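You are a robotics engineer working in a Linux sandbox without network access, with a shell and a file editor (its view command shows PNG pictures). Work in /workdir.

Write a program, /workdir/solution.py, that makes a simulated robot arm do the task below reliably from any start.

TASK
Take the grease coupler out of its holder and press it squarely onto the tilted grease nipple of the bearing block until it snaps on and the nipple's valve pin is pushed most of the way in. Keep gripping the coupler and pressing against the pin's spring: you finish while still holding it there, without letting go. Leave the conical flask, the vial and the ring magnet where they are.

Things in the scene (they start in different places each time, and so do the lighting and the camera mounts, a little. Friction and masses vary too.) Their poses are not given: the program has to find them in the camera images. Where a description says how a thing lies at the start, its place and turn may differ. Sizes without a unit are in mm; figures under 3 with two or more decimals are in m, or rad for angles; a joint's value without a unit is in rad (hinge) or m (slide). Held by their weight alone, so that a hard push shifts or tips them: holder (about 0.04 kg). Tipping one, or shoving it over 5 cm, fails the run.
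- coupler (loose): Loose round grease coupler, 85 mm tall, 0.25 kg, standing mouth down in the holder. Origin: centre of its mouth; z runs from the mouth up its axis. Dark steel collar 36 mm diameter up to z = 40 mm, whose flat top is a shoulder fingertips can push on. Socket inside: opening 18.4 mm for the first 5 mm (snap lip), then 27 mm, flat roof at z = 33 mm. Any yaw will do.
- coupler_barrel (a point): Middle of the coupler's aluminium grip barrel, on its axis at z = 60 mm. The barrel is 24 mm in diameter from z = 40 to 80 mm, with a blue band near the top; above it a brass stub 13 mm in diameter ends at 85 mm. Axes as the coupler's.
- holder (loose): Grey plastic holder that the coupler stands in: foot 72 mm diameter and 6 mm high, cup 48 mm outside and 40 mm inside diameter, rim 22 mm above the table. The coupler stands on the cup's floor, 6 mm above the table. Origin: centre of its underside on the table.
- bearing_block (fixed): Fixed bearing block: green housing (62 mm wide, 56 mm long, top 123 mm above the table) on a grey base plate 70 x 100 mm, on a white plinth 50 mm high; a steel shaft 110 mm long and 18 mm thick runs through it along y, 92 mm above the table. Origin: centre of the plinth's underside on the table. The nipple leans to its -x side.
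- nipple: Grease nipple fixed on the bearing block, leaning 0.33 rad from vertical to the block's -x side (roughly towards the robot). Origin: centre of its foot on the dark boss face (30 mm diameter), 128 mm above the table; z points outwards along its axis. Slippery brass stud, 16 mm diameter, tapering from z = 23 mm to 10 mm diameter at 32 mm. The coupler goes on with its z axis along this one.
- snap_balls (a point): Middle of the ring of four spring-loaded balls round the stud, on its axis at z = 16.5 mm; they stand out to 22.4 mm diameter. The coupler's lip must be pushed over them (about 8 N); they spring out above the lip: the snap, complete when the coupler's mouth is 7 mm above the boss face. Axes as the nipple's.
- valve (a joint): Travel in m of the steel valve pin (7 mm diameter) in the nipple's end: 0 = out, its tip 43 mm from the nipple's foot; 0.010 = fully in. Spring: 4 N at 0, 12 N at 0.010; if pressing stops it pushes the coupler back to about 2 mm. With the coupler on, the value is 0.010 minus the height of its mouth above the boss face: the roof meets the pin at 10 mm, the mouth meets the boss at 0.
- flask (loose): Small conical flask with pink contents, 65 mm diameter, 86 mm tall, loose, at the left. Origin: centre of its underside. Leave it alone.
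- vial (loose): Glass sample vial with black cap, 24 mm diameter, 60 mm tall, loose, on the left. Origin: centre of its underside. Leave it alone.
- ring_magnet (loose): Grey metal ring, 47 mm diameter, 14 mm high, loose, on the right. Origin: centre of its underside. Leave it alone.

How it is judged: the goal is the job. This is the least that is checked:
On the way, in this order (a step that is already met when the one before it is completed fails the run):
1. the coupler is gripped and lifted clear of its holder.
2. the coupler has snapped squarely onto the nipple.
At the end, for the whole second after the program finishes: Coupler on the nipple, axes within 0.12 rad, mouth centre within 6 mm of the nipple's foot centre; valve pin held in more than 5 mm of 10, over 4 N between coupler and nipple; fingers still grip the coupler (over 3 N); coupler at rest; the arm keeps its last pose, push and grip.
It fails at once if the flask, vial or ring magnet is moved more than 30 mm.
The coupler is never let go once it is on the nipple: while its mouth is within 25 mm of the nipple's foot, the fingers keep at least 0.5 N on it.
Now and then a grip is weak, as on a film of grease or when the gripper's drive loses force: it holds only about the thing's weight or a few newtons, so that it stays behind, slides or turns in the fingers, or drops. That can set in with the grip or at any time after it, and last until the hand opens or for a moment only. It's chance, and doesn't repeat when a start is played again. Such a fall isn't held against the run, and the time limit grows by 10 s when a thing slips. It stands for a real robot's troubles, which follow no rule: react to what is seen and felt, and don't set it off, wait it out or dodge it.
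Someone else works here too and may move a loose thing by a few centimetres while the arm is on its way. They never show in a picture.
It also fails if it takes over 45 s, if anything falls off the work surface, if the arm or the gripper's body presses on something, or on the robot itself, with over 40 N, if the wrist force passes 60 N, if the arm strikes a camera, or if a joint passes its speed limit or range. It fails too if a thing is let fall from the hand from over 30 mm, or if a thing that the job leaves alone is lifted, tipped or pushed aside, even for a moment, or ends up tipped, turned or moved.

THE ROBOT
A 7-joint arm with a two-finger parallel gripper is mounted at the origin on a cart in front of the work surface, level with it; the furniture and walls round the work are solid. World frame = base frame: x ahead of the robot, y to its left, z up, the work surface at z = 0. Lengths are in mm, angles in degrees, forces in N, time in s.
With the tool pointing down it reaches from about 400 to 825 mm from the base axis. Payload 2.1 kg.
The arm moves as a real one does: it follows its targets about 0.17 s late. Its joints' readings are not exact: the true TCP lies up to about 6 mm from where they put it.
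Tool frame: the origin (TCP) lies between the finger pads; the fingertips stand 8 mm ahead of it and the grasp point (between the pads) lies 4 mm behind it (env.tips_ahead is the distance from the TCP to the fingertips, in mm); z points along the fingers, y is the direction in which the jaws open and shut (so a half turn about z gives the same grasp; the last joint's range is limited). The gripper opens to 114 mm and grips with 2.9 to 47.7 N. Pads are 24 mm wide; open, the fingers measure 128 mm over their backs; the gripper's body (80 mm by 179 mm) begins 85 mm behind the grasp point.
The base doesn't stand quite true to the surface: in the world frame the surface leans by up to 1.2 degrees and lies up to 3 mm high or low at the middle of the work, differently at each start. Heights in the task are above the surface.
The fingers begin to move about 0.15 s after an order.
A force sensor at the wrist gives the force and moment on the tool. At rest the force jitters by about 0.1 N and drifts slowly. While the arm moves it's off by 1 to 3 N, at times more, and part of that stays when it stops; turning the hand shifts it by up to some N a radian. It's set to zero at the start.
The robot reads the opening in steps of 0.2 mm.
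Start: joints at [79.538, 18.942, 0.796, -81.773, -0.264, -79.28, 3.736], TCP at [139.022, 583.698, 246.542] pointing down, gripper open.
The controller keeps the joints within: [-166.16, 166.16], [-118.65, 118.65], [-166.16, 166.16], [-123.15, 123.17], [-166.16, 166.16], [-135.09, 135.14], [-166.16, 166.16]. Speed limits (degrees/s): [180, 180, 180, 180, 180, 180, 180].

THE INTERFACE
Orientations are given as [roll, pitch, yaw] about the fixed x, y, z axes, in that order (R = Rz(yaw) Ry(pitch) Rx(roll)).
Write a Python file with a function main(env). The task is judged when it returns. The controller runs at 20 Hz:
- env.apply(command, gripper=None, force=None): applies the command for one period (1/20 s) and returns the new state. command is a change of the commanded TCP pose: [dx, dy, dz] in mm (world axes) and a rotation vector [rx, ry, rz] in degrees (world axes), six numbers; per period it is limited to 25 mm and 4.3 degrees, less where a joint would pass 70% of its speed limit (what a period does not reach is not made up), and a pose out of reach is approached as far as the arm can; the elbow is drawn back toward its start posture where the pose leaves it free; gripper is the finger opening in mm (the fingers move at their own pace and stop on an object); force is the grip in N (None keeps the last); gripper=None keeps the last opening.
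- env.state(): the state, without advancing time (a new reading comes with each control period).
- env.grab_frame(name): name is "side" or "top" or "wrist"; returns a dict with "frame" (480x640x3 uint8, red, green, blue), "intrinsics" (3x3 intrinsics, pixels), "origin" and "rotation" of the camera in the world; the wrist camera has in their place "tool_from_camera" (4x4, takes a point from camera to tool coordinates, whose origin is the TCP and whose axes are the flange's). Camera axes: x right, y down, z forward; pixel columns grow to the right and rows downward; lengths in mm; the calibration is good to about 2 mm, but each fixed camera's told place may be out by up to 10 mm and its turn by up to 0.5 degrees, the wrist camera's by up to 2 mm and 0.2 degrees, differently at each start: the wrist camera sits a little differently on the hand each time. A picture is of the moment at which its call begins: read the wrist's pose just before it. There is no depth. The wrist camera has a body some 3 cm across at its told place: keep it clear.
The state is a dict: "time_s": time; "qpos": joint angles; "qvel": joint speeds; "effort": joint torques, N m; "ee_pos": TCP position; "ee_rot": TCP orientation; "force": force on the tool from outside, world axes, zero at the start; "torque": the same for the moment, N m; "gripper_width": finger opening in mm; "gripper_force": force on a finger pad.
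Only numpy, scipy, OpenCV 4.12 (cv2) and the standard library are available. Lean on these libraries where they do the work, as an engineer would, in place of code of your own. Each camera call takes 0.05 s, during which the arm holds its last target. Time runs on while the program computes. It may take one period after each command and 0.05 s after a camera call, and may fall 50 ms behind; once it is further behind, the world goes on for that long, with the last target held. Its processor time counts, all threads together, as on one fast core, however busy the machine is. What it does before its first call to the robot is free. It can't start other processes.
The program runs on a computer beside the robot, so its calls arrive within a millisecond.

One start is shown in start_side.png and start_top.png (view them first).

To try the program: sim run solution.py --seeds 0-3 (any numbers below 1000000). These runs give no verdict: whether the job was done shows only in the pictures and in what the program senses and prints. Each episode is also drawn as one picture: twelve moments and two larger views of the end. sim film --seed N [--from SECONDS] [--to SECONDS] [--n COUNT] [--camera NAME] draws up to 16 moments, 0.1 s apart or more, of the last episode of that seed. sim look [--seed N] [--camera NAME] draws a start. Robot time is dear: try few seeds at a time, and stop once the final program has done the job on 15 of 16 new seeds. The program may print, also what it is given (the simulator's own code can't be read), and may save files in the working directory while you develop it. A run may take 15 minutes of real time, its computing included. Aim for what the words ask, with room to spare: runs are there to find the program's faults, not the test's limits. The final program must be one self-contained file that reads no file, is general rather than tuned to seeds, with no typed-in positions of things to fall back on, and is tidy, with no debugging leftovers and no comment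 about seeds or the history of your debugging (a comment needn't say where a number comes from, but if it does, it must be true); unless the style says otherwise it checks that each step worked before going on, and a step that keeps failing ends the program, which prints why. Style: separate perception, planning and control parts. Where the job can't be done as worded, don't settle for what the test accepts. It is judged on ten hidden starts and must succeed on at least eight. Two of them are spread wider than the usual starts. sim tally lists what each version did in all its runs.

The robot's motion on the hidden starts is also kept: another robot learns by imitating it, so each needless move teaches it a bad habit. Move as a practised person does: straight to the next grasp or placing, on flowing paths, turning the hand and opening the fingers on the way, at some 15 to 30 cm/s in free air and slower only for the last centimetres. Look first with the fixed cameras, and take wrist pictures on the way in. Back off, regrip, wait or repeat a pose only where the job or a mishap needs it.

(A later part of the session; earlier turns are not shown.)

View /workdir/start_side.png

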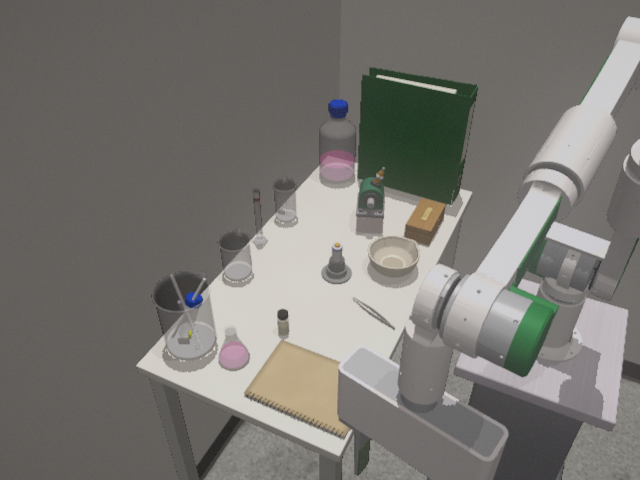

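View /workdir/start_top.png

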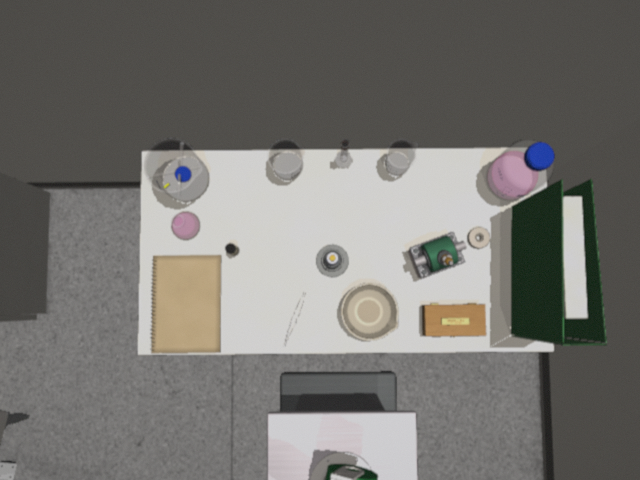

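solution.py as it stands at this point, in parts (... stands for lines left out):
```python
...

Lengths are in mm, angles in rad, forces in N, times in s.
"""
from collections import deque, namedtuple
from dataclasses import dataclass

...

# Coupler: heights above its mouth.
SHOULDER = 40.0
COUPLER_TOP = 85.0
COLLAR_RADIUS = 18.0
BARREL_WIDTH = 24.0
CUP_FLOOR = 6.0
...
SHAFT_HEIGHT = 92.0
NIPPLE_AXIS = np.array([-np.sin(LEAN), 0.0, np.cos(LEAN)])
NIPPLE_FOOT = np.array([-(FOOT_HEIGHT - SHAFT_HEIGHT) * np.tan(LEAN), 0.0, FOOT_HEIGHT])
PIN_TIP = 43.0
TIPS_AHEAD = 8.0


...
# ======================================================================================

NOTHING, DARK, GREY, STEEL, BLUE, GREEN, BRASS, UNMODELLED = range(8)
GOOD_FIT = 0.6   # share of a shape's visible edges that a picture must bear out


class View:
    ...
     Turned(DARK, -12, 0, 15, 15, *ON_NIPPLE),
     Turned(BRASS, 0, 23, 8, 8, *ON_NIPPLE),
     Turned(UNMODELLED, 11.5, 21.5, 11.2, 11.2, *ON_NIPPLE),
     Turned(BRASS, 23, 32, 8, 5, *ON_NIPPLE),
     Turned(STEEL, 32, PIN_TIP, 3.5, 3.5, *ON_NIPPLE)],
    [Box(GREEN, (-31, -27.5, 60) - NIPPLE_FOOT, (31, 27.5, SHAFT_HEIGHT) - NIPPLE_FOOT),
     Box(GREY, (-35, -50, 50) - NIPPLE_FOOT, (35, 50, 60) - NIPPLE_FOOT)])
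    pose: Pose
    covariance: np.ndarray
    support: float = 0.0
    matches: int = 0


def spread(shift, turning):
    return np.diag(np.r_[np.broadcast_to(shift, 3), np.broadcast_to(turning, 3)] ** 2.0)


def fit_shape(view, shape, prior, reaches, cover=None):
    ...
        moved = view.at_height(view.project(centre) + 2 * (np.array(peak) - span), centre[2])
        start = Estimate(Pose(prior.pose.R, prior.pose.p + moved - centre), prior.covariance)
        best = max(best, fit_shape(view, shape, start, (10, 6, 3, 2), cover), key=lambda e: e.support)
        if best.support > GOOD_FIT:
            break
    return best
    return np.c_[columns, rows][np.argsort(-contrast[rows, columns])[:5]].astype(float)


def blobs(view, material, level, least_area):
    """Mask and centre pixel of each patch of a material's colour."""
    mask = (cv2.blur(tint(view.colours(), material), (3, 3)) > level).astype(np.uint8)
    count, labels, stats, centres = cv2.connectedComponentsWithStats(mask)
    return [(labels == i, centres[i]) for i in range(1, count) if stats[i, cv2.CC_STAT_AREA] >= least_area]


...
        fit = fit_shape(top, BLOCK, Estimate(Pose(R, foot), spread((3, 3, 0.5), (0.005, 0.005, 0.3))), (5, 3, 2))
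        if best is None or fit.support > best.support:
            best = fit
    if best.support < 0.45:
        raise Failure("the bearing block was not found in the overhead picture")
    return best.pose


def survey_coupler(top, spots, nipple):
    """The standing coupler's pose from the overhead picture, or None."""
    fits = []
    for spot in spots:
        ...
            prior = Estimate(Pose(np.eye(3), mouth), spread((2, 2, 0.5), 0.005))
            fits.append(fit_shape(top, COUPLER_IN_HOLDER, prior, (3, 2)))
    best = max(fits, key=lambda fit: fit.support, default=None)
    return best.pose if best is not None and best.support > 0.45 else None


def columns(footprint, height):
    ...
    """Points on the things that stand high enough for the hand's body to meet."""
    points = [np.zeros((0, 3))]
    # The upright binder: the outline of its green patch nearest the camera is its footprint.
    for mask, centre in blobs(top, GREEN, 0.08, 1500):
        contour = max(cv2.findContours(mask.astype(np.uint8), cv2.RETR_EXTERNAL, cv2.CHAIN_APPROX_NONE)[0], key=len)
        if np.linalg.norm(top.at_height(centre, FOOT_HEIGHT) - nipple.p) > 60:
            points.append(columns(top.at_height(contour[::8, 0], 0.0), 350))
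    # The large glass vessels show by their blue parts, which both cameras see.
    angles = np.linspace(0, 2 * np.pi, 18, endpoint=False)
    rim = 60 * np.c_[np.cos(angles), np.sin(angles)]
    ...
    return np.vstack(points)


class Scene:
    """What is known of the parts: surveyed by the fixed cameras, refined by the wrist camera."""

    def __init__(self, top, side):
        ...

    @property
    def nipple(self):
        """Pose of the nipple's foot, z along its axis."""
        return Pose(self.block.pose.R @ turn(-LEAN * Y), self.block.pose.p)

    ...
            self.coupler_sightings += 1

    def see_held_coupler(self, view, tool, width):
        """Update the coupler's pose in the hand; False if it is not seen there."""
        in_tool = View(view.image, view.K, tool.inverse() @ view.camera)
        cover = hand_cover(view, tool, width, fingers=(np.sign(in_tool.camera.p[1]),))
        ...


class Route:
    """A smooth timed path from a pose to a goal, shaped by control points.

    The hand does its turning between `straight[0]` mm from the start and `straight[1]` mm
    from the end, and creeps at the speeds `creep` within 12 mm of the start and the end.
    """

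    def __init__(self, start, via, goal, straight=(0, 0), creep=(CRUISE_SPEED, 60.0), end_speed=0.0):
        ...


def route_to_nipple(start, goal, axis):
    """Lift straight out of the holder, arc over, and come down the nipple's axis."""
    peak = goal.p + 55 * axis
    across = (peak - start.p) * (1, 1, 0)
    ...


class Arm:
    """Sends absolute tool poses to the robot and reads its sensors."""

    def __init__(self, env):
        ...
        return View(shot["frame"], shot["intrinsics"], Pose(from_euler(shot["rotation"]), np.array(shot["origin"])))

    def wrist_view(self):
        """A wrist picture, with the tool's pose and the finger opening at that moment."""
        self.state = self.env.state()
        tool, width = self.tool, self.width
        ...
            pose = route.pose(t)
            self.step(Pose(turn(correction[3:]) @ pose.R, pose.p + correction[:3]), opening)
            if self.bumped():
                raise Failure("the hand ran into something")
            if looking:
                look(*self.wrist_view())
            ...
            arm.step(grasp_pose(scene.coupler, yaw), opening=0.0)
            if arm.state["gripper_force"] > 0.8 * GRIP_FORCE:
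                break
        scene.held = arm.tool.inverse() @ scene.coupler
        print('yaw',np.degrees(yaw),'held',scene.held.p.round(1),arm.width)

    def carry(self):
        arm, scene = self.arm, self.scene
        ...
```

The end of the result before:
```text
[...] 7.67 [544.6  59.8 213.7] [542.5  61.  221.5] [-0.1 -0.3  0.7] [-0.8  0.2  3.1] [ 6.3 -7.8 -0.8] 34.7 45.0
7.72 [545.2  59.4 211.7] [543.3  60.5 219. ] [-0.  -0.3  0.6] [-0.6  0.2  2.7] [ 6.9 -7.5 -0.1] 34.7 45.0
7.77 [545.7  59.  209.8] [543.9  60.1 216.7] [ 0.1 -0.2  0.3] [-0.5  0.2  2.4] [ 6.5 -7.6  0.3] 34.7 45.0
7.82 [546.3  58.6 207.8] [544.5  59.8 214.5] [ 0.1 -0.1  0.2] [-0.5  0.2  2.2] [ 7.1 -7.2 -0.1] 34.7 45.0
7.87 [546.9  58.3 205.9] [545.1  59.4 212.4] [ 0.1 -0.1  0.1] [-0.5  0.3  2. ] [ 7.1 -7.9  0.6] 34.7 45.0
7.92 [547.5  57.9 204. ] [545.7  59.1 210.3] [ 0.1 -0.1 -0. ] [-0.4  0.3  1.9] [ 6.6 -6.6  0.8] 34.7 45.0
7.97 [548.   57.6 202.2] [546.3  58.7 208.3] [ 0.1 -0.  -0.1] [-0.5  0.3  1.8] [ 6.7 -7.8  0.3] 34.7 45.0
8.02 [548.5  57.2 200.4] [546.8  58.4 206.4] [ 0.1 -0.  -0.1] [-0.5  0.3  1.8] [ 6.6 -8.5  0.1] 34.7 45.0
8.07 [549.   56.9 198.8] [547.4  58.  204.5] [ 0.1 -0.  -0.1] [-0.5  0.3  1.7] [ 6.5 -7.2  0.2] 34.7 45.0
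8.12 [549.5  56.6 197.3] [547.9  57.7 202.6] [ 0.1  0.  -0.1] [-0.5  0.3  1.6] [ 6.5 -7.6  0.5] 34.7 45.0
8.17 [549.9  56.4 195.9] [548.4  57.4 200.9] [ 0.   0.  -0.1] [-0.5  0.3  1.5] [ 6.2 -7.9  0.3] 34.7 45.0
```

```bash
cd /workdir; cat > dev/kin.py <<'E'
import pickle,glob,numpy as np
from scipy.spatial.transform import Rotation as Ro
from scipy.optimize import least_squares
np.set_printoptions(precision=2,suppress=True,linewidth=200)
L=[l for f in glob.glob('data/[re]*_*.pkl') for l in pickle.load(open(f,'rb'))['log'][::5]]
q=np.radians([l['qpos'] for l in L]); P=np.array([l['ee_pos'] for l in L]); R=Ro.from_euler('xyz',[l['ee_rot'] for l in L],degrees=True)
import itertools
best=[]
for sg in itertools.product((1,-1),repeat=6):
    sg=(1,)+sg; Rs=[Ro.identity(len(q))]
    for j in range(7): Rs.append(Rs[-1]*Ro.from_euler('zy'[j%2],sg[j]*q[:,j]))
    D=Rs[-1].inv()*R; best.append(((D*D.mean().inv()).magnitude().max(),sg,D.mean().as_euler('xyz',degrees=True),Rs))
best.sort(key=lambda b:b[0]); print([b[:3] for b in best[:2]])
Rs=best[0][3]
A=np.concatenate([Rs[k].as_matrix()[:,:,2:] for k in (0,2,4,6)],2).reshape(-1,4); x=np.linalg.lstsq(A,P.ravel(),rcond=None)[0]; print(x,(A@x-P.ravel()).std())
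A=np.concatenate([Rs[k].as_matrix() for k in (1,3,4,7)],2).reshape(-1,12); x=np.linalg.lstsq(A,P.ravel(),rcond=None)[0]; print(x,(A@x-P.ravel()).std())
print(np.degrees(q).min(0),np.degrees(q).max(0))
E
python3 dev/kin.py
```

```text
[(np.float64(1.1419280647907092e-15), (1, 1, 1, -1, 1, -1, 1), array([ -0.,   0., 180.])), (np.float64(0.46022966903576745), (1, 1, 1, 1, 1, 1, 1), array([   5.  ,   36.31, -178.36]))]
[265.65 388.89 461.16 294.64] 20.468223037869528
[ -2.05  75.09 215.24   2.93 -53.26 472.17   1.04 -53.26 450.3   -2.2   -4.45 331.93] 3.296258428319513
[ -20.99   -1.63  -31.22 -110.53  -14.87  -80.77  -40.81] [ 79.63  30.74   7.04 -80.94  21.17 -48.35  24.59]
```

```bash
cd /workdir; cat >> dev/kin.py <<'E'
A=np.concatenate([Rs[k].as_matrix()[:,:,2:] for k in (0,2,4,6)]+[Rs[k].as_matrix()[:,:,:2] for k in (1,2,3,4,5,6,7)],2); 
names=['z0','z2','z4','z6']+[a+str(k) for k in range(1,8) for a in 'xy']
keep=[i for i,n in enumerate(names) if n not in ('y2','y4','y6')]
A=A[:,:,keep].reshape(-1,len(keep)); x=np.linalg.lstsq(A,P.ravel(),rcond=None)[0]; print({names[k]:round(float(v),2) for k,v in zip(keep,x)},(A@x-P.ravel()).std())
E
python3 dev/kin.py | tail -1
```

```text
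{'z0': 213.64, 'z2': 475.03, 'z4': 451.52, 'z6': 332.17, 'x1': 0.0, 'y1': 66.44, 'x2': -0.0, 'x3': 0.0, 'y3': -67.32, 'x4': 0.0, 'x5': 0.0, 'y5': -36.06, 'x6': 0.0, 'x7': -0.0, 'y7': -0.0} 3.395609263602027e-13
```

```bash
cd /workdir; python3 - <<'E'
s=open('solution.py').read()
head=s[:s.index('class Scene:')]
head=head.replace("from collections import deque, namedtuple","from collections import namedtuple")
head=head.replace("if best.support < 0.45:\n        raise","if best.support < 0.3:\n        raise")
head=head.replace('''    for mask, centre in blobs(top, GREEN, 0.08, 1500):
        contour = max(cv2.findContours(mask.astype(np.uint8), cv2.RETR_EXTERNAL, cv2.CHAIN_APPROX_NONE)[0], key=len)
        if np.linalg.norm(top.at_height(centre, FOOT_HEIGHT) - nipple.p) > 60:
            points.append(columns(top.at_height(contour[::8, 0], 0.0), 350))
''','''    for mask, centre in blobs(top, GREEN, 0.04, 1500, blur=5):
        if np.linalg.norm(top.at_height(centre, FOOT_HEIGHT) - nipple.p) > 60:
            cv2.fillConvexPoly(mask, cv2.convexHull(cv2.findNonZero(mask)), 1)
            contour = cv2.findContours(mask, cv2.RETR_EXTERNAL, cv2.CHAIN_APPROX_NONE)[0][0]
            points.append(columns(top.at_height(contour[::8, 0], 0.0), 350))
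''')
head=head.replace("def blobs(view, material, level, least_area):","def blobs(view, material, level, least_area, blur=3):").replace("material), (3, 3)) > level","material), (blur, blur)) > level").replace("return [(labels == i, centres[i]) for i in range(1, count) if","return [((labels == i).astype(np.uint8), centres[i])\n            for i in range(1, count) if")
open('dev/p1.py','w').write(head)
E
cat > dev/p2.py <<'E'
def resting_prior(pose):
    """Uncertainty of a coupler at rest: if it lies, it may point anywhere along the bench."""
    turning = (0.012, 0.012, 0.001) if is_standing(pose) else (0.1, 0.1, 0.3)
    return Estimate(pose, spread(5, turning))


def is_standing(coupler):
    return coupler.axis[2] > np.cos(0.4)


class Scene:
    """What is known of the parts: surveyed by the fixed cameras, refined by the wrist camera."""

    def __init__(self, top, side):
        spots = brass_spots(top)
        self.block = Estimate(survey_block(top, spots), spread((12, 12, 5), (0.015, 0.015, 0.08)))
        self.block_sightings = 0
        self.tall_things = survey_tall_things(top, side, self.block.pose)
        self.coupler = survey_coupler(top, spots, self.block.pose)   # where it last rested
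        self.coupler_shape = COUPLER_IN_HOLDER
        self.held = None                                             # in the tool frame, while gripped

    @property
    def nipple(self):
        """Pose of the nipple's foot, z along its axis."""
        return Pose(self.block.pose.R @ turn(-LEAN * Y), self.block.pose.p)

    @property
    def obstacles(self):
        return np.vstack([self.tall_things, self.block.pose.apply(BLOCK.points[::5])])

    def see_block(self, view, tool, width):
        """Refine the block's pose; False if this picture does not show it well."""
        if not view.shows(self.block.pose.p, 50):
            return False
        cover = hand_cover(view, tool, width, self.held)
        # The arm's own errors change as it moves, so older sightings count for less.
        prior = Estimate(self.block.pose, self.block.covariance + spread(0.7, 0.002))
        fit = fit_shape(view, BLOCK, prior, (10, 4, 2), cover) if self.block_sightings else prior
        if not fit.good:
            prior.covariance += spread((5, 5, 1), 0)
            fit = search_shape(view, BLOCK, prior, GREEN, 35, cover)
        if fit.good:
            self.block = fit
            self.block_sightings += 1
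        return fit.good

    def see_resting_coupler(self, view, tool, width):
        """Refine the coupler's pose, following it if it was moved; False if it is not seen."""
        if not view.shows(self.coupler.apply(COUPLER_TOP * Z), 30):
            return False
        cover = hand_cover(view, tool, width)
        if is_standing(self.coupler):
            prior = resting_prior(Pose(np.eye(3), self.coupler.p))
            fit = search_shape(view, self.coupler_shape, prior, BRASS, 80, cover, tries=2)
        else:
            fit = search_shape(view, COUPLER, resting_prior(self.coupler), BLUE, 20, cover)
        if fit.good:
            self.coupler = fit.pose
        return fit.good

    def find_coupler(self, view, tool, width):
        """Look for the coupler anywhere in a wrist picture, standing or lying."""
        def small_blobs(material):
            centres = [centre for mask, centre in blobs(view, material, 0.22, 25) if mask.sum() < 3000]
            return sorted(centres, key=lambda centre: np.linalg.norm(centre - view.project(tool.p * (1, 1, 0))))[:4]

        guesses = []
        for centre in small_blobs(BRASS):
            for shape, floor in ((COUPLER_IN_HOLDER, CUP_FLOOR), (COUPLER, 0.0)):
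                mouth = view.at_height(centre, floor + COUPLER_TOP - 1) - (COUPLER_TOP - 1) * Z
                guesses.append((shape, Pose(np.eye(3), mouth)))
        for centre in small_blobs(BLUE)[:2]:
            band = view.at_height(centre, COLLAR_RADIUS + 8) - 8 * Z
            for heading in np.radians(np.arange(0, 360, 20)):
                R = turn(heading * Z) @ turn(np.pi / 2 * Y)
                guesses.append((COUPLER, Pose(R, band - BAND_HEIGHT * R[:, 2])))
        cover = hand_cover(view, tool, width)
        fits = [(fit_shape(view, shape, resting_prior(pose), (14, 8, 4, 2), cover), shape) for shape, pose in guesses]
        fits = [(fit, shape) for fit, shape in fits if fit.good]
        if fits:
            fit, self.coupler_shape = max(fits, key=lambda pair: pair[0].support * pair[0].matches)
            self.coupler = fit.pose
        return bool(fits)

    def see_held_coupler(self, view, tool, width):
        """Update the coupler's pose in the hand; False if it is not seen there."""
        in_tool = View(view.image, view.K, tool.inverse() @ view.camera)
        cover = hand_cover(view, tool, width, fingers=(np.sign(in_tool.camera.p[1]),))
        # Flat pads let the coupler slide along them and turn about the jaws' axis only.
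        freedom = spread((3, 2, 5), (0.004, 0.05, 0.001))
        hanging = Pose(swing(self.held.axis, tool.R[2] * (1, 0, 1)) @ self.held.R, np.zeros(3))
        guesses = [self.held]
        for slide in (7, 16, 26, 36, -7):
            for R in (self.held.R, hanging.R):
                depth = np.linalg.norm(self.held.p) + slide
                guesses.append(Pose(R, -depth * R[:, 2]))
        for guess in guesses:
            fit = fit_shape(in_tool, COUPLER, Estimate(guess, freedom), (14, 6, 3, 2), cover)
            if fit.support > 0.5:
                self.held = fit.pose
                return True
        return False


def slip_between(before, after):
    """How far, in mm, the coupler's mouth or top has moved between two poses in the hand."""
    ends = np.array([0 * Z, COUPLER_TOP * Z])
    return np.linalg.norm(after.apply(ends) - before.apply(ends), axis=1).max()


# ======================================================================================
# Planning
# ======================================================================================

CRUISE_SPEED = 280.0
ACCELERATION = 550.0
TURN_RATE = np.radians(50)
TRAVEL_HEIGHT = 225.0     # of the TCP: the fingertips pass well over the nipple
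SHOULDER_GAP = 5.0        # between the fingertips and the coupler's shoulder on gripping
ENTRY_HEIGHT = PIN_TIP + 12
ENTRY_SPEED = 40.0
PAD_HALF_WIDTH = 12.0
PIVOT_HEIGHT = 68.0       # where a lying coupler is pinched to stand it up

# The arm, fitted to its own joint and TCP readings.
SHOULDER_JOINT = 214 * Z
WRIST_TO_TCP = 332.0
LEAST_REACH = 462.0       # shoulder to wrist, with the elbow a few degrees short of its limit

# Boxes round the hand in the tool frame, as (centre, half size).
HAND_BOXES = np.array([
    [(0, 0, -40), (13, 42, 48)],       # fingers
    [(0, 0, -128), (40, 90, 39)],      # gripper body
    [(60, 25, -170), (25, 18, 18)],    # wrist camera and its bracket
    [(0, 0, -270), (45, 45, 105)],     # wrist
], float)
YAWS = np.radians(np.arange(-90, 91, 10))


def pointing_down(yaw, tilt=0.0):
    """Hand orientation; a tilt about the jaws' axis leans the wrist towards the camera's side."""
    return turn(yaw * Z) @ turn(np.pi * X) @ turn(-tilt * Y)


def clearances(pose, obstacles):
    """Distance from each of the hand's boxes to the nearest obstacle point, up to 40 mm."""
    near = obstacles[np.linalg.norm((obstacles - pose.p)[:, :2], axis=1) < 280]
    outside = abs(pose.inverse().apply(near)[:, None] - HAND_BOXES[:, 0]) - HAND_BOXES[:, 1]
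    distance = np.linalg.norm(outside.clip(0), axis=2) + outside.max(axis=2).clip(None, 0)
    return distance.min(axis=0, initial=40)


def awkwardness(pose, obstacles):
    """Penalty for a hand pose that comes near obstacles or folds the elbow to its limit."""
    reach = np.linalg.norm(pose.p - WRIST_TO_TCP * pose.axis - SHOULDER_JOINT)
    return (((40 - clearances(pose, obstacles)) / 12) ** 3).sum() + max(0, LEAST_REACH - reach)


def grasp_pose(coupler, R):
    """The hand, turned to R, on the barrel: above the shoulder, or near the top if it lies."""
    if not is_standing(coupler):
        return Pose(R, coupler.apply(PIVOT_HEIGHT * Z) + (PAD_HALF_WIDTH * abs(R[2, 0]) - 4) * Z)
    tips = TIPS_AHEAD * abs(R[2, 2]) + PAD_HALF_WIDTH * abs(R[2, 0])
    return Pose(R, coupler.apply((SHOULDER + SHOULDER_GAP + tips) * Z))


def placing_pose(site, held, yaw, height):
    """The tool pose that puts the held coupler's mouth on a site's axis, at a height above it."""
    R = pointing_down(yaw)
    R = swing(R @ held.axis, Z) @ R
    R = swing(Z, site.axis) @ R
    return Pose(R, site.apply(height * Z) - R @ held.p)


def plan_mating(scene, held, preferred_yaw):
    """Cost and yaw of the easiest way to hold the coupler on the nipple."""
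    return min((max(awkwardness(placing_pose(scene.nipple, held, yaw, height), scene.tall_things)
                    for height in (0, ENTRY_HEIGHT)) + 4 * abs(yaw - preferred_yaw), yaw) for yaw in YAWS)


def plan_grasp(scene, preferred_yaw):
    """Yaw and tilt of the hand for gripping the coupler.

    A standing coupler is gripped in line with the fingers, unless the nipple is so near the
    base that the elbow could not then follow its lean. A lying one is gripped across.
    """
    coupler, obstacles = scene.coupler, scene.obstacles

    def cost(yaw, tilt):
        return awkwardness(grasp_pose(coupler, pointing_down(yaw, tilt)), obstacles) + 10 * abs(tilt)

    if not is_standing(coupler):
        yaw = (np.arctan2(coupler.axis[1], coupler.axis[0]) + np.pi / 2) % np.pi - np.pi / 2
        return yaw, min(np.radians(np.arange(-30, 31, 10)), key=lambda tilt: cost(yaw, tilt))

    def mating_cost(tilt):
        held = grasp_pose(coupler, pointing_down(0, tilt)).inverse() @ coupler
        return plan_mating(scene, held, 0.0)[0] + 40 * tilt

    tilt = min(np.radians((0, 5, 10, 15)), key=mating_cost)
    return min(YAWS, key=lambda yaw: cost(yaw, tilt) + 4 * abs(yaw - preferred_yaw)), tilt


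class Route:
    """A smooth timed path from a pose to a goal, shaped by control points.

    The hand does its turning between `straight[0]` mm from the start and `straight[1]` mm
    from the end, and keeps to the speeds `creep` within 15 mm of the start and the end.
    """

    def __init__(self, start, via, goal, straight=(0, 0), creep=(CRUISE_SPEED, 50.0), end_speed=0.0):
        control = np.array([start.p, *via, goal.p])
        degree = min(3, len(control) - 1)
        knots = np.r_[[0] * degree, np.linspace(0, 1, len(control) - degree + 1), [1] * degree]
        self.points = BSpline(knots, control, degree)(np.linspace(0, 1, 200))
        chords = np.diff(self.points, axis=0)
        steps = np.linalg.norm(chords, axis=1) + 1e-6
        self.arc = np.r_[0, np.cumsum(steps)]
        self.start, self.goal, self.straight = start, goal, straight
        self.turning = rotvec(goal.R @ start.R.T)
        share = ((self.arc - straight[0]) / max(self.arc[-1] - sum(straight), 1e-6)).clip(0, 1)
        self.turned = share * share * (3 - 2 * share)

        bend = np.linalg.norm(np.diff(unit(chords), axis=0), axis=1) / steps[1:]
        twist = np.linalg.norm(self.turning) * np.gradient(self.turned, self.arc)
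        speed = np.minimum(np.sqrt(1.5 * ACCELERATION / (np.r_[0, bend, 0] + 1e-9)), TURN_RATE / (twist + 1e-9))
        speed = speed.clip(None, CRUISE_SPEED)
        for zone, limit in zip((self.arc < 15, self.arc > self.arc[-1] - 15), creep):
            speed[zone] = speed[zone].clip(None, limit)
        speed[0], speed[-1] = 0.0, end_speed
        for i, step in enumerate(steps):
            speed[i + 1] = min(speed[i + 1], np.sqrt(speed[i] ** 2 + 2 * ACCELERATION * step))
        for i, step in reversed(list(enumerate(steps))):
            speed[i] = min(speed[i], np.sqrt(speed[i + 1] ** 2 + 1.4 * ACCELERATION * step))
        self.times = np.r_[0, np.cumsum(2 * steps / (speed[1:] + speed[:-1]))]
        self.duration = self.times[-1]

    def done(self, t):
        return np.interp(t, self.times, self.arc)

    def left(self, t):
        return self.arc[-1] - self.done(t)

    def pose(self, t):
        return Pose(turn(np.interp(t, self.times, self.turned) * self.turning) @ self.start.R,
                    np.array([np.interp(t, self.times, self.points[:, i]) for i in range(3)]))


def route_down_to(start, goal):
    """Cross at travel height, sweeping round the base, and curve down onto the goal."""
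    distance = np.linalg.norm((goal.p - start.p)[:2])
    if distance < 15 and np.linalg.norm(rotvec(goal.R @ start.R.T)) < 0.3:
        return Route(start, [np.r_[goal.p[:2], (start.p[2] + goal.p[2]) / 2]], goal)
    origin = np.r_[start.p[:2], max(start.p[2], TRAVEL_HEIGHT)]
    above = np.r_[goal.p[:2], TRAVEL_HEIGHT]
    via = [(start.p + origin) / 2, origin] if start.p[2] < TRAVEL_HEIGHT - 10 else []
    if distance > 300:
        middle = (origin + above) / 2
        middle[:2] = unit(middle[:2]) * (np.linalg.norm(start.p[:2]) + np.linalg.norm(goal.p[:2])) / 2
        via += [middle, above + 130 * unit(middle - above)]
    rise = 0.5 * (origin[2] - start.p[2])
    return Route(start, via + [above, goal.p + 90 * Z, goal.p + 40 * Z], goal, straight=(rise, 90))


def route_to_nipple(start, goal, axis):
    """Lift straight out of the holder, arc over, and come down the nipple's axis."""
    peak = goal.p + 45 * axis
    across = (peak - start.p) * (1, 1, 0)
    rise = np.r_[start.p[:2], peak[2] - 25] + 0.05 * across
    via = [start.p + 25 * Z, start.p + 60 * Z, rise, peak + 8 * Z - 0.35 * across, peak, goal.p + 20 * axis]
    return Route(start, via, goal, straight=(35, 25), creep=(70.0, 60.0), end_speed=ENTRY_SPEED)


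def route_to_stand_up(start, coupler):
    """Swing the pinched top of a lying coupler up about its mouth's edge on the bench."""
    heading = unit(coupler.axis * (1, 1, 0))
    edge = coupler.p - COLLAR_RADIUS * Z
    points = [edge + (start.p - edge) @ turn(angle * np.cross(Z, heading)) for angle in np.linspace(0, np.pi / 2, 9)]
    barrel = coupler.apply(PIVOT_HEIGHT * Z)
    points = [start.p - barrel + edge + turn(angle * np.cross(heading, Z)) @ (barrel - edge)
              for angle in np.linspace(0, np.pi / 2, 9)]
    return Route(start, points[1:-1], Pose(start.R, points[-1]), creep=(40.0, 30.0))


# ======================================================================================
# Control
# ======================================================================================

PERIOD = 0.05
START_TCP = np.array([139.022, 583.698, 246.542])   # the controller's first commanded position
OPENING = 54.0
GRIP_FORCE = 45.0
PINCH_FORCE = 3.0
BUMP_FORCE = 14.0
SLIP_LIMIT = 7.0
ATTEMPTS = 4


class Mishap(Exception):
    """A step went wrong in a way that another attempt may put right."""


class Arm:
    """Sends absolute tool poses to the robot and reads its sensors."""

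    def __init__(self, env):
        self.env = env
        self.state = env.state()
        self.target = Pose(pointing_down(np.radians(self.state["ee_rot"][2])), START_TCP)
        self.usual_force = self.force

    @property
    def tool(self):
        return Pose(from_euler(self.state["ee_rot"]), np.array(self.state["ee_pos"]))

    @property
    def force(self):
        return np.array(self.state["force"])

    @property
    def width(self):
        return self.state["gripper_width"]

    @property
    def grip(self):
        return self.state["gripper_force"]

    def step(self, pose=None, opening=None, grip=None):
        """Move the commanded pose towards a pose for one period, within the controller's limits."""
        pose = pose or self.target
        shift, twist = pose.p - self.target.p, rotvec(pose.R @ self.target.R.T)
        share = 1 / max(1, np.linalg.norm(shift) / 24, np.degrees(np.linalg.norm(twist)) / 4.2)
        self.target = Pose(turn(share * twist) @ self.target.R, self.target.p + share * shift)
        self.state = self.env.apply(share * np.r_[shift, np.degrees(twist)], opening, grip)
        # The force sensor's zero wanders as the hand turns, so only a sudden change is a bump.
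        self.usual_force = self.usual_force + 0.12 * (self.force - self.usual_force)

    @property
    def bumped(self):
        return np.linalg.norm(self.force - self.usual_force) > BUMP_FORCE

    def wait(self, seconds):
        for _ in range(round(seconds / PERIOD)):
            self.step()

    def close(self, grip):
        """Shut the fingers until they stop."""
        for tick in range(30):
            before = self.width
            self.step(opening=0.0, grip=grip)
            if tick > 3 and before - self.width < 0.5:
                return

    def open(self):
        for _ in range(20):
            self.step(opening=OPENING, grip=GRIP_FORCE)
            if self.width > OPENING - 8:
                return

    def fixed_view(self, name):
        shot = self.env.grab_frame(name)
        return View(shot["frame"], shot["intrinsics"], Pose(from_euler(shot["rotation"]), np.array(shot["origin"])))

    def wrist_view(self):
        """A wrist picture, with the tool's pose and the finger opening at that moment."""
        self.state = self.env.state()
        shot = self.env.grab_frame("wrist")
        mount = np.array(shot["tool_from_camera"])
        camera = self.tool @ Pose(mount[:3, :3], mount[:3, 3])
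        return View(shot["frame"], shot["intrinsics"], camera), self.tool, self.width

    def follow(self, route, aim=None, look=None, looks_within=(0, np.inf), opening=None):
        """Run along a route, easing over to the goal that aim() gives as the pictures improve it.

        look(left) is called every few periods while the distance left is within `looks_within`.
        If it raises a Mishap, the arm brakes along the route before passing the Mishap on.
        """
        t, tick, pace, looked, mishap = 0.0, 0, 1.0, False, None
        correction, rate, error = np.zeros((3, 6))
        while t < route.duration or np.linalg.norm(error[:3]) > 2.5:
            tick += 1
            looking = (look is not None and not mishap and tick % 4 == 0
                       and looks_within[0] < route.left(t) < looks_within[1])
            # A picture holds the target for one period: share that period's travel round it.
            dt = PERIOD * (1 + (looking + looked) / 2)
            if aim is not None and route.done(t) > route.straight[0]:
                goal = aim()
                error = np.r_[goal.p - route.goal.p, rotvec(goal.R @ route.goal.R.T)] - correction
                rate += dt * (40 * error - 11 * rate)
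                correction += dt * rate
            off_line = np.linalg.norm(error[:3]) > max(4.0, 0.25 * (route.left(t) - 40))
            pace = np.clip(pace + (-0.3 if mishap or off_line else 0.2), 0, 1)
            if mishap and pace == 0:
                break
            t += pace * dt
            pose = route.pose(t)
            self.step(Pose(turn(correction[3:]) @ pose.R, pose.p + correction[:3]), opening)
            if self.bumped:
                self.yield_to_contact()
                raise Mishap("the hand ran into something")
            if looking:
                try:
                    look(route.left(t))
                except Mishap as raised:
                    mishap = raised
            looked = looking
        if mishap:
            raise mishap

    def yield_to_contact(self):
        """Drop the lead that the commanded pose has on the arm, and back away from the force."""
        away = Pose(self.tool.R, self.tool.p + 10 * unit(self.force - self.usual_force))
        for _ in range(8):
            self.step(away)


class Job:
    """The steps of the task, each checked, and the ways back from a mishap."""

    def __init__(self, env):
        self.arm = Arm(env)
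        self.scene = Scene(self.arm.fixed_view("top"), self.arm.fixed_view("side"))
        self.yaw = 0.0   # jaws along the bench, the hand's narrow side towards the glassware

    def run(self):
        for attempt in range(ATTEMPTS):
            try:
                if attempt:
                    self.recover()
                self.pick()
                self.carry()
                self.mate()
                return
            except Mishap as mishap:
                print(f"{self.arm.state['time_s']:.1f} s: {mishap}")
        raise Failure(f"no success in {ATTEMPTS} attempts")

    def reach_for_coupler(self):
        """Bring the open fingers round the barrel, tracking the coupler on the way in."""
        arm, scene = self.arm, self.scene
        self.yaw, tilt = plan_grasp(scene, self.yaw)
        R = pointing_down(self.yaw, tilt)
        if clearances(grasp_pose(scene.coupler, R), scene.obstacles).min() < -12:
            raise Failure("there is no room for the hand at the coupler")
        misses = 0

        def aim():
            return grasp_pose(scene.coupler, R)

        def look(left):
            nonlocal misses
            sight = arm.wrist_view()
            misses = 0 if scene.see_resting_coupler(*sight) else misses + 1
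            print('pick',round(arm.state['time_s'],2),misses,scene.coupler.p.round(1)) #DBG
            if misses > 1 and left < 130:
                raise Mishap("the coupler is not where it was seen")
            if not scene.block_sightings and left > 130:
                scene.see_block(*sight)

        arm.follow(route_down_to(arm.target, aim()), aim, look, (10, 380), OPENING)

    def pick(self):
        arm, scene = self.arm, self.scene
        if not is_standing(scene.coupler):
            self.stand_up()
        self.reach_for_coupler()
        arm.close(GRIP_FORCE)
        print('grip',np.degrees(self.yaw),(arm.tool.inverse() @ scene.coupler).p.round(1),arm.width,arm.grip) #DBG
        if abs(arm.width - BARREL_WIDTH) > 2.5:
            raise Mishap(f"the fingers shut to {arm.width:.1f} mm, not on the barrel")
        if arm.grip < GRIP_FORCE / 3:
            raise Mishap(f"the grip is weak ({arm.grip:.1f} N)")
        scene.held = arm.tool.inverse() @ scene.coupler

    def check_grip(self, sight, reference):
        """Raise a Mishap if the coupler has left the hand or moved from a pose in it."""
        arm, scene = self.arm, self.scene
        if arm.width < BARREL_WIDTH / 3:
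            raise Mishap("the coupler has left the fingers")
        if not scene.see_held_coupler(*sight):
            raise Mishap("the coupler is not seen in the fingers")
        print('held',round(arm.state['time_s'],2),scene.held.p.round(1),np.degrees(scene.held.axis[:2]).round(1),scene.block.pose.p.round(1),scene.block_sightings,round(arm.width,1),round(arm.grip,1)) #DBG
        if slip_between(reference, scene.held) > SLIP_LIMIT:
            raise Mishap("the coupler slips in the fingers")

    def entry_pose(self, height=ENTRY_HEIGHT):
        return placing_pose(self.scene.nipple, self.scene.held, self.yaw, height)

    def carry(self):
        """Lift the coupler and bring it over the nipple, watching both on the way."""
        arm, scene = self.arm, self.scene
        self.yaw = plan_mating(scene, scene.held, self.yaw)[1]
        gripped, weak, near_sightings = scene.held, 0, 0

        def look(left):
            nonlocal weak, near_sightings
            sight = arm.wrist_view()
            self.check_grip(sight, gripped)
            weak = weak + 1 if arm.grip < GRIP_FORCE / 3 else 0
            if weak > 1:
                raise Mishap(f"the grip has gone weak ({arm.grip:.1f} N)")
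            near_sightings += scene.see_block(*sight) and left < 150

        arm.follow(route_to_nipple(arm.target, self.entry_pose(), scene.nipple.axis), self.entry_pose, look)
        if not near_sightings:
            self.realign()

    def realign(self):
        """Back off along the nipple's axis until it is in sight, and come in again."""
        arm, scene = self.arm, self.scene
        arm.follow(Route(arm.target, [], self.entry_pose(ENTRY_HEIGHT + 60), creep=(50.0, CRUISE_SPEED)))
        arm.wait(0.2)
        sight = arm.wrist_view()
        self.check_grip(sight, scene.held)
        if not scene.see_block(*sight):
            raise Failure("the wrist camera cannot make out the bearing block")
        arm.follow(Route(arm.target, [self.entry_pose(ENTRY_HEIGHT + 25).p], self.entry_pose(), end_speed=ENTRY_SPEED))

    def mate(self):
        for attempt in range(ATTEMPTS):
            if attempt:
                self.realign()
            if self.press():
                return
            print(f"{self.arm.state['time_s']:.1f} s: the coupler caught on the nipple")
        raise Failure("the coupler will not go over the nipple")

    def press(self):
        """Feed the coupler down the nipple's axis, giving way to side forces, over the snap
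        balls and on against the valve's spring. False if it catches before the snap."""
        arm, scene = self.arm, self.scene
        nipple, held = scene.nipple, scene.held
        feed, give = ENTRY_HEIGHT, np.zeros(3)
        free_forces, loads = [arm.force], []
        peak, snapped = 0.0, False
        for tick in range(1, 240):
            height = nipple.inverse().apply(arm.tool.apply(scene.held.p))[2]
            force = nipple.R.T @ (arm.force - np.mean(free_forces[-10:], axis=0))
            if height > STUD_TOP + 3 and np.linalg.norm(force) < 3.5:
                free_forces.append(arm.force)
            loads.append(force[2])
            load = np.mean(loads[-2:])
            peak = max(peak, load)
            snapped |= height < BALL_HEIGHT and peak > 4 and load < peak - 4
            print('press',round(arm.state['time_s'],2),round(feed,1),round(height,1),force.round(1),give.round(1),int(snapped)) #DBG
            if snapped and (height < 2.5 and load > 9.5 or height < 6 and load > 16):
                self.check_seated(np.mean(free_forces[-10:], axis=0))
                return True
            if load > (15 if height > BALL_HEIGHT + 9 else 28):
                arm.yield_to_contact()
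                if snapped:
                    raise Failure("the coupler jammed after snapping on")
                return False
            if height < -10:
                break
            sideways = np.linalg.norm(force[:2])
            give[:2] += 0.04 * force[:2] * max(0, 1 - 2 / (sideways + 1e-9)) * (height < PIN_TIP)
            looking = tick % 8 == 2
            feed -= PERIOD * np.interp(height, (3, 8, 24, 38), (7, 15, 18, ENTRY_SPEED))
            pose = placing_pose(nipple, held, self.yaw, feed)
            arm.step(Pose(pose.R, pose.p + nipple.R @ give))
            if looking:
                self.watch_press(height, held)
        raise Failure("no snap was felt" if not snapped else "the valve's spring was not felt")

    def watch_press(self, height, entering):
        """Off the stud a slip calls for a new grip; on it, the push goes on by the shoulder."""
        arm, scene = self.arm, self.scene
        before = scene.held
        if height > STUD_TOP:
            self.check_grip(arm.wrist_view(), entering)
        else:
            scene.see_held_coupler(*arm.wrist_view())
        if slip_between(before, scene.held) < 3:
            scene.held = before

    def check_seated(self, free_force):
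        """Let the arm settle on the spring and make sure that everything is as it should end."""
        arm, scene = self.arm, self.scene
        arm.wait(0.3)
        loads = []
        for _ in range(4):
            arm.step()
            loads.append((arm.force - free_force) @ scene.nipple.axis)
        coupler = scene.nipple.inverse() @ arm.tool @ scene.held
        report = (f"mouth {coupler.p[2]:.1f} mm above the boss, {np.arccos(min(1, coupler.axis[2])):.3f} rad off "
                  f"its axis, pressing {np.mean(loads):.1f} N, gripping {arm.grip:.1f} N")
        if np.mean(loads) < 8 or arm.grip < 3 or coupler.axis[2] < np.cos(0.12):
            raise Failure("the coupler is on the nipple but not held as it should be: " + report)
        print("Done:", report)

    def recover(self):
        """Get the coupler out of the hand and at rest, and find out where it is."""
        arm, scene = self.arm, self.scene
        if scene.held is not None and arm.width > BARREL_WIDTH / 3:
            self.put_back()
        scene.held = None
        arm.open()
        if scene.see_resting_coupler(*arm.wrist_view()) or scene.find_coupler(*arm.wrist_view()):
            return
        centre = arm.target.p * (1, 1, 0)
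        for shift in (0, -70 * X, 140 * unit(scene.coupler.p - centre + Y) * (0, 1, 0), 70 * X):
            vantage = Pose(pointing_down(self.yaw), centre + shift + (TRAVEL_HEIGHT + 60) * Z)
            arm.follow(Route(arm.target, [np.r_[arm.target.p[:2], vantage.p[2]]], vantage, creep=(CRUISE_SPEED,) * 2))
            arm.wait(0.2)
            if scene.find_coupler(*arm.wrist_view()):
                return
        raise Failure("the coupler cannot be found")

    def put_back(self):
        """Stand a slipping coupler where it was taken from, so that it can be gripped anew."""
        arm, scene = self.arm, self.scene

        def aim():
            return placing_pose(scene.coupler, scene.held, self.grasp_yaw, 1.0)

        def look(left):
            if arm.width < BARREL_WIDTH / 3:
                raise Mishap("the coupler has left the fingers")
            scene.see_held_coupler(*arm.wrist_view())

        look(None)
        arm.follow(route_down_to(arm.target, aim()), aim, look)
        arm.wait(0.15)

    def stand_up(self):
        """Pinch a lying coupler so lightly that it turns in the fingers, and swing it upright."""
        arm, scene = self.arm, self.scene
        self.reach_for_coupler()
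        arm.close(PINCH_FORCE)
        arm.follow(route_to_stand_up(arm.target, scene.coupler))
        arm.wait(0.2)
        arm.open()
        arm.wait(0.3)
        if not (scene.find_coupler(*arm.wrist_view()) and is_standing(scene.coupler)):
            raise Mishap("the coupler did not stand up")


def main(env):
    try:
        Job(env).run()
    except Failure as failure:
        print("Stopped:", failure)
E
python3 - <<'E'
s=open('/workdir/dev/p1.py').read()
s=s.replace("COUPLER_TOP = 85.0\n","BAND_HEIGHT = 75.0\nCOUPLER_TOP = 85.0\n").replace("PIN_TIP = 43.0\n","BALL_HEIGHT = 16.5\nSTUD_TOP = 32.0\nPIN_TIP = 43.0\n")
s=s.replace("    matches: int = 0\n","    matches: int = 0\n\n    @property\n    def good(self):\n        return self.support > 0.58 and self.matches > 40\n")
s=s.replace("GOOD_FIT = 0.6   # share of a shape's visible edges that a picture must bear out\n","").replace("best.support > GOOD_FIT","best.good")
s=s.replace('''from the overhead picture, or None."""''','''from the overhead picture."""''').replace("    return best.pose if best is not None and best.support > 0.45 else None\n",'''    if best is None or best.support < 0.4:
        raise Failure("the coupler was not found in the overhead picture")
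    return best.pose
''')
s=s.replace("Turned(BRASS, 23, 32,","Turned(BRASS, 23, STUD_TOP,").replace("Turned(STEEL, 32, PIN","Turned(STEEL, STUD_TOP, PIN")
t=open('/workdir/dev/p2.py').read()
t=t.replace("    points = [edge + (start.p - edge) @ turn(angle * np.cross(Z, heading)) for angle in np.linspace(0, np.pi / 2, 9)]\n","")
t=t.replace("        scene.held = arm.tool.inverse() @ scene.coupler\n","        scene.held = arm.tool.inverse() @ scene.coupler\n        self.grasp_yaw = self.yaw\n").replace("self.yaw = 0.0   #","self.yaw = self.grasp_yaw = 0.0   #")
open('/workdir/dev/sol.py','w').write(s+t)
E
cat > dev/mk.sh <<'E'
cd /workdir; grep -v '#DBG' dev/sol.py > solution.py; cat dev/sol.py dev/rec.py > dev/w.py
E
sh dev/mk.sh; python3 -c "import solution"; sim run dev/w.py --seeds 38,49,20 | awk '!/press /||NR%3==0'
```

```text
seed 38: ran (12.9 s)
  peaks (forces smoothed over 0.04 s; joint_speed as a share of its limit): {'wrist_N': 10.77, 'joint_speed': 0.24}
  printed:
    pick 2.7 1 [ 546.6 -111.6    6. ]
    pick 2.95 0 [ 534.1 -127.3    4.6]
    pick 3.2 0 [ 534.7 -125.7    5. ]
    pick 3.45 0 [ 535.6 -124.8    6. ]
    pick 3.7 0 [ 535.8 -124.3    6.2]
    pick 3.95 0 [ 535.6 -124.1    5.8]
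    pick 4.2 0 [ 535.7 -124.     6.2]
    grip 0.0 [ 5.8  0.8 52.2] 23.256 45.85157093641101
    held 5.25 [ 4.6  0.8 55.1] [-6.3 -0.8] [463.3  39.4 126.7] 1 23.3 45.8
    held 5.5 [ 4.7  0.6 55.9] [-6.6 -0.8] [463.3  39.4 126.7] 1 23.3 45.8
    held 5.75 [ 4.6  0.5 56.2] [-6.6 -0.8] [463.3  39.4 126.7] 1 23.3 45.8
    held 6.0 [ 4.8  0.6 55.9] [-6.7 -0.7] [463.3  39.4 126.7] 1 23.3 45.8
    held 6.25 [ 4.8  0.5 55.7] [-6.6 -0.7] [463.3  39.4 126.7] 1 23.3 45.8
    held 6.5 [ 4.8  0.6 55.5] [-6.6 -0.7] [464.9  40.5 128.1] 2 23.3 45.8
    held 6.75 [ 4.8  0.6 55.3] [-6.5 -0.7] [464.9  39.9 128. ] 3 23.3 45.8
    held 7.0 [ 4.8  0.6 55.1] [-6.5 -0.6] [464.4  39.5 127.8] 4 23.3 45.8
    held 7.25 [ 4.8  0.6 55.1] [-6.5 -0.6] [463.9  39.6 127.3] 5 23.3 45.8
    press 7.35 55.0 61.9 [0. 0. 0.] [0. 0. 0.] 0
    held 7.45 [ 4.9  0.6 55.2] [-6.6 -0.6] [464.   39.6 126.8] 6 23.3 45.8
    press 7.45 51.0 57.5 [ 0.2 -0.5 -0.1] [0. 0. 0.] 0
    press 7.65 45.0 50.8 [-0.1  0.2  0.2] [0. 0. 0.] 0
    press 7.8 39.0 45.2 [ 0.6 -0.2  0.6] [0. 0. 0.] 0
    held 7.9 [ 4.8  0.5 55.5] [-6.6 -0.6] [464.   39.6 126.8] 6 23.3 45.8
    press 7.9 35.0 41.3 [ 1.1 -0.3 -0.1] [0. 0. 0.] 0
    press 8.1 29.2 34.6 [ 0.1 -0.1  0.1] [0. 0. 0.] 0
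    press 8.25 24.4 29.5 [-0.5 -0.4  0.5] [0. 0. 0.] 0
    press 8.45 20.8 23.6 [-0.5 -0.   0.1] [0. 0. 0.] 0
    press 8.6 18.1 20.9 [-0.4  0.1 -0.2] [0. 0. 0.] 0
    press 8.75 15.5 18.7 [-1.3 -0.3  4.6] [0. 0. 0.] 0
    press 8.95 13.0 16.2 [-1.4  0.3 10.3] [0. 0. 0.] 0
    press 9.1 10.5 13.8 [-3.2 -0.2 10.7] [-0.1  0.   0. ] 0
    press 9.25 8.1 12.1 [-3.3  0.1 10.4] [-0.2  0.   0. ] 0
    press 9.45 5.8 7.6 [-2.6 -0.1  2.7] [-0.3  0.   0. ] 1
    press 9.6 3.9 5.1 [-2.   0.3 -1.5] [-0.3  0.   0. ] 1
    press 9.8 2.5 2.9 [-2.3  1.3 -1.6] [-0.4  0.   0. ] 1
    press 9.95 1.4 2.2 [-3.3  1.5  0. ] [-0.5  0.1  0. ] 1
    press 10.1 0.4 1.6 [-4.7  1.6  2.7] [-0.7  0.2  0. ] 1
    press 10.3 -0.7 0.7 [-3.9  1.5  3.9] [-1.   0.3  0. ] 1
    press 10.45 -1.7 0.2 [-4.4  1.6  6.9] [-1.3  0.4  0. ] 1
    press 10.6 -2.8 -0.5 [-4.3  1.6  7.8] [-1.5  0.5  0. ] 1
    press 10.8 -3.8 -1.5 [-4.   1.1  8.5] [-1.8  0.6  0. ] 1
    press 10.95 -4.9 -2.3 [-4.   1.1  9.3] [-2.1  0.7  0. ] 1
    Done: mouth -3.8 mm above the boss, 0.004 rad off its axis, pressing 10.5 N, gripping 45.6 N
    data/r_649ed756.pkl
seed 49: ran (17.0 s, 0.05 s of it while the program computed)
  peaks (forces smoothed over 0.04 s; joint_speed as a share of its limit): {'wrist_N': 10.8, 'joint_speed': 0.25}
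  printed:
    pick 3.35 1 [ 515.1 -293.4    6. ]
    pick 3.6 2 [ 515.1 -293.4    6. ]
    pick 3.85 3 [ 515.1 -293.4    6. ]
    pick 4.1 4 [ 515.1 -293.4    6. ]
    pick 4.35 0 [ 5.150e+02 -2.982e+02 -4.000e-01]
    pick 4.6 0 [ 514.9 -298.4   -2. ]
    pick 4.85 0 [ 514.9 -298.6   -1.6]
    pick 5.1 0 [ 514.8 -298.6   -2. ]
    grip 80.0 [ 1.6  0.5 52.8] 23.256 45.13751092621533
    held 6.2 [ 0.8  0.8 51.9] [-1. -0.] [559.5 211.7 128. ] 0 23.3 45.0
    held 6.45 [ 1.6  1.7 58.7] [0.3 0. ] [559.5 211.7 128. ] 0 23.7 17.9
    6.9 s: the coupler has left the fingers
    pick 7.7 0 [ 514.5 -298.    -1.3]
    pick 7.95 0 [ 514.3 -298.3   -2.7]
    pick 8.2 0 [ 514.3 -298.3   -2.9]
    pick 8.45 0 [ 514.2 -298.5   -2.7]
    grip 80.0 [ 1.1  0.5 53.4] 23.256 45.03684859955683
    held 9.45 [ 0.7  0.6 54.6] [-1.4 -0.3] [559.5 211.7 128. ] 0 23.3 45.0
    held 9.7 [ 0.9  0.6 54.6] [-1.5 -0.3] [559.5 211.7 128. ] 0 23.3 45.1
    held 9.95 [ 0.9  0.5 54.5] [-1.5 -0.2] [559.5 211.7 128. ] 0 23.3 45.1
    held 10.2 [ 0.9  0.5 54.6] [-1.5 -0.2] [559.5 211.7 128. ] 0 23.3 45.1
    held 10.45 [ 1.   0.5 54.3] [-1.5 -0.1] [559.5 211.7 128. ] 0 23.3 45.2
    held 10.7 [ 1.   0.5 53.9] [-1.4 -0.1] [559.5 211.7 128. ] 0 23.3 45.1
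    held 10.95 [ 1.   0.5 53.9] [-1.4 -0.1] [559.5 211.7 128. ] 0 23.3 45.1
    held 11.2 [ 1.1  0.6 53.3] [-1.3 -0.1] [559.5 211.7 128. ] 0 23.3 45.1
    held 11.45 [ 1.1  0.5 53.2] [-1.3 -0. ] [559.5 211.7 128. ] 0 23.3 45.1
    held 11.7 [ 1.1  0.6 52.9] [-1.3 -0. ] [559.5 211.7 128. ] 0 23.3 45.1
    held 11.95 [ 1.3  0.5 52.5] [-1.3  0. ] [559.5 211.7 128. ] 0 23.3 45.2
    held 12.2 [ 1.2  0.4 53.1] [-1.4  0.1] [559.9 209.6 125.4] 1 23.3 45.2
    held 12.45 [ 1.2  0.4 53.2] [-1.4  0.1] [560.3 208.5 126.5] 2 23.3 45.2
    press 12.55 53.0 58.4 [ 0.2 -0.  -0.1] [0. 0. 0.] 0
    held 12.6 [ 1.1  0.3 53.4] [-1.4  0.1] [560.  207.7 126.9] 3 23.3 45.1
    press 12.7 49.0 53.4 [ 0.6 -0.1  0.7] [0. 0. 0.] 0
    press 12.85 43.0 49.0 [ 0.8  0.2 -0.1] [0. 0. 0.] 0
    press 13.0 37.0 43.3 [-0.   0.7  0.1] [0. 0. 0.] 0
    held 13.05 [ 1.3  0.4 53.2] [-1.5  0.1] [560.  207.7 126.9] 3 23.3 45.2
    press 13.15 33.0 37.5 [ 0.2 -0.2  0.5] [0. 0. 0.] 0
    press 13.3 27.4 33.0 [0.2 0.2 0.1] [0. 0. 0.] 0
    press 13.45 23.0 27.8 [-0.4  0.3  0.3] [0. 0. 0.] 0
    press 13.65 19.9 22.7 [-0.2 -0.5  0.4] [0. 0. 0.] 0
    press 13.8 17.2 20.9 [-2.5 -0.3 10.1] [-0. -0.  0.] 0
    press 13.95 14.6 19.3 [-2.2 -0.3 10.9] [-0.1 -0.   0. ] 0
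    press 14.15 12.1 14.5 [-2.4 -0.4  3.4] [-0.1 -0.   0. ] 1
    press 14.3 9.7 11.1 [-0.8 -0.3 -2. ] [-0.1 -0.   0. ] 1
    press 14.5 7.4 8.7 [-1.1 -0.8  3.4] [-0.1 -0.   0. ] 1
    press 14.65 5.1 7.7 [-1.5 -1.   6.4] [-0.1 -0.   0. ] 1
    press 14.8 3.1 5.8 [-0.6 -1.1  8.3] [-0.1 -0.   0. ] 1
    press 15.0 1.6 3.6 [-1.1 -1.   9.8] [-0.1 -0.   0. ] 1
    press 15.15 0.4 2.5 [-1.4 -1.  10.5] [-0.1 -0.   0. ] 1
    Done: mouth 1.3 mm above the boss, 0.001 rad off its axis, pressing 11.7 N, gripping 46.7 N
    data/r_6cad1e09.pkl
seed 20: ran (11.87 s, 0.07 s of it while the program computed)
  peaks (forces smoothed over 0.04 s; joint_speed as a share of its limit): {'wrist_N': 10.57, 'joint_speed': 0.24}
  printed:
    pick 1.98 1 [470.5  73.2   6. ]
    pick 2.23 0 [471.8  75.8   2.7]
    pick 2.48 0 [471.9  76.9   2.6]
    pick 2.73 0 [472.1  77.6   2. ]
    pick 2.98 0 [472.3  78.1   2.9]
    pick 3.23 0 [472.4  78.2   2.9]
    pick 3.48 0 [472.5  78.3   3.2]
    grip 0.0 [ 1.1  0.8 52.3] 23.256 44.974130464252084
    held 4.53 [ 0.7  1.2 52.5] [-1.  -0.8] [ 579.  -146.5  128. ] 0 23.3 45.0
    held 4.78 [ 0.4  1.  52.8] [-0.9 -0.8] [ 579.  -146.5  128. ] 0 23.3 45.0
    held 5.03 [ 0.1  0.8 53.8] [-0.9 -0.7] [ 579.  -146.5  128. ] 0 23.3 45.0
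    held 5.28 [ 0.   0.6 54.5] [-1.  -0.7] [ 579.  -146.5  128. ] 0 23.3 45.0
    held 5.53 [ 0.1  0.5 54.4] [-1.  -0.7] [ 579.  -146.5  128. ] 0 23.3 45.0
    held 5.78 [ 0.1  0.6 54.1] [-0.9 -0.6] [ 579.  -146.5  128. ] 0 23.3 45.0
    held 6.03 [ 0.1  0.6 54. ] [-0.9 -0.6] [ 576.6 -141.8  129. ] 1 23.3 45.0
    held 6.28 [ 0.1  0.5 54.4] [-1.1 -0.6] [ 576.8 -140.7  130. ] 2 23.3 45.0
    held 6.53 [-0.   0.3 54.7] [-1.1 -0.5] [ 577.  -140.2  130.2] 3 23.3 45.0
    press 6.67 55.0 62.3 [0. 0. 0.] [0. 0. 0.] 0
    held 6.78 [ 0.   0.3 54.6] [-1.1 -0.5] [ 577.2 -140.1  130.4] 4 23.3 45.0
    press 6.78 51.0 57.5 [-0.4  0.3  0.2] [0. 0. 0.] 0
    press 6.97 45.0 50.8 [ 0.  -1.1  0.7] [0. 0. 0.] 0
    press 7.12 39.0 45.3 [ 0.3 -0.4 -0.5] [0. 0. 0.] 0
    held 7.22 [ 0.2  0.4 54.2] [-1.1 -0.5] [ 577.2 -140.1  130.4] 4 23.3 45.0
    press 7.22 35.0 41.3 [ 1.   0.2 -0.5] [0. 0. 0.] 0
    press 7.42 29.2 34.6 [ 0.4  0.  -0.1] [0. 0. 0.] 0
    press 7.58 24.4 29.5 [ 0.4 -0.3 -0.7] [0. 0. 0.] 0
    press 7.78 20.8 23.6 [-0.2  0.3  0.1] [0. 0. 0.] 0
    press 7.92 18.1 20.9 [-0.5  0.4 -0.2] [0. 0. 0.] 0
    press 8.07 15.5 18.3 [-0.1  0.2  0.4] [0. 0. 0.] 0
    press 8.28 13.0 15.9 [-1.8  1.3  6.9] [0. 0. 0.] 0
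    press 8.43 10.5 15.2 [-3.   1.9 12.4] [-0.1  0.1  0. ] 0
    press 8.57 8.1 12.0 [-2.6  0.7  4.1] [-0.2  0.2  0. ] 1
    press 8.78 5.8 7.4 [-1.5  0.3 -0.8] [-0.3  0.2  0. ] 1
    press 8.93 3.9 5.1 [-1.1  0.7 -0.9] [-0.3  0.2  0. ] 1
    press 9.12 2.5 3.6 [-1.9  1.1  2.5] [-0.3  0.2  0. ] 1
    press 9.28 1.4 3.0 [-2.2  1.5  4.6] [-0.3  0.2  0. ] 1
    press 9.43 0.3 2.2 [-1.8  1.5  6.5] [-0.4  0.2  0. ] 1
    press 9.62 -0.7 1.1 [-1.9  1.4  7.4] [-0.4  0.2  0. ] 1
    press 9.78 -1.8 0.2 [-1.9  1.5  8.6] [-0.4  0.3  0. ] 1
    press 9.93 -2.8 -1.0 [-1.8  1.2  9.1] [-0.5  0.3  0. ] 1
    Done: mouth -3.4 mm above the boss, 0.001 rad off its axis, pressing 10.9 N, gripping 45.0 N
    data/r_4157631a.pkl
seed 20 drawn, picture: /workdir/pics/film_9_20.png
seed 38 drawn, picture: /workdir/pics/film_9_38.png
seed 49 drawn, picture: /workdir/pics/film_9_49.png
3 run
```

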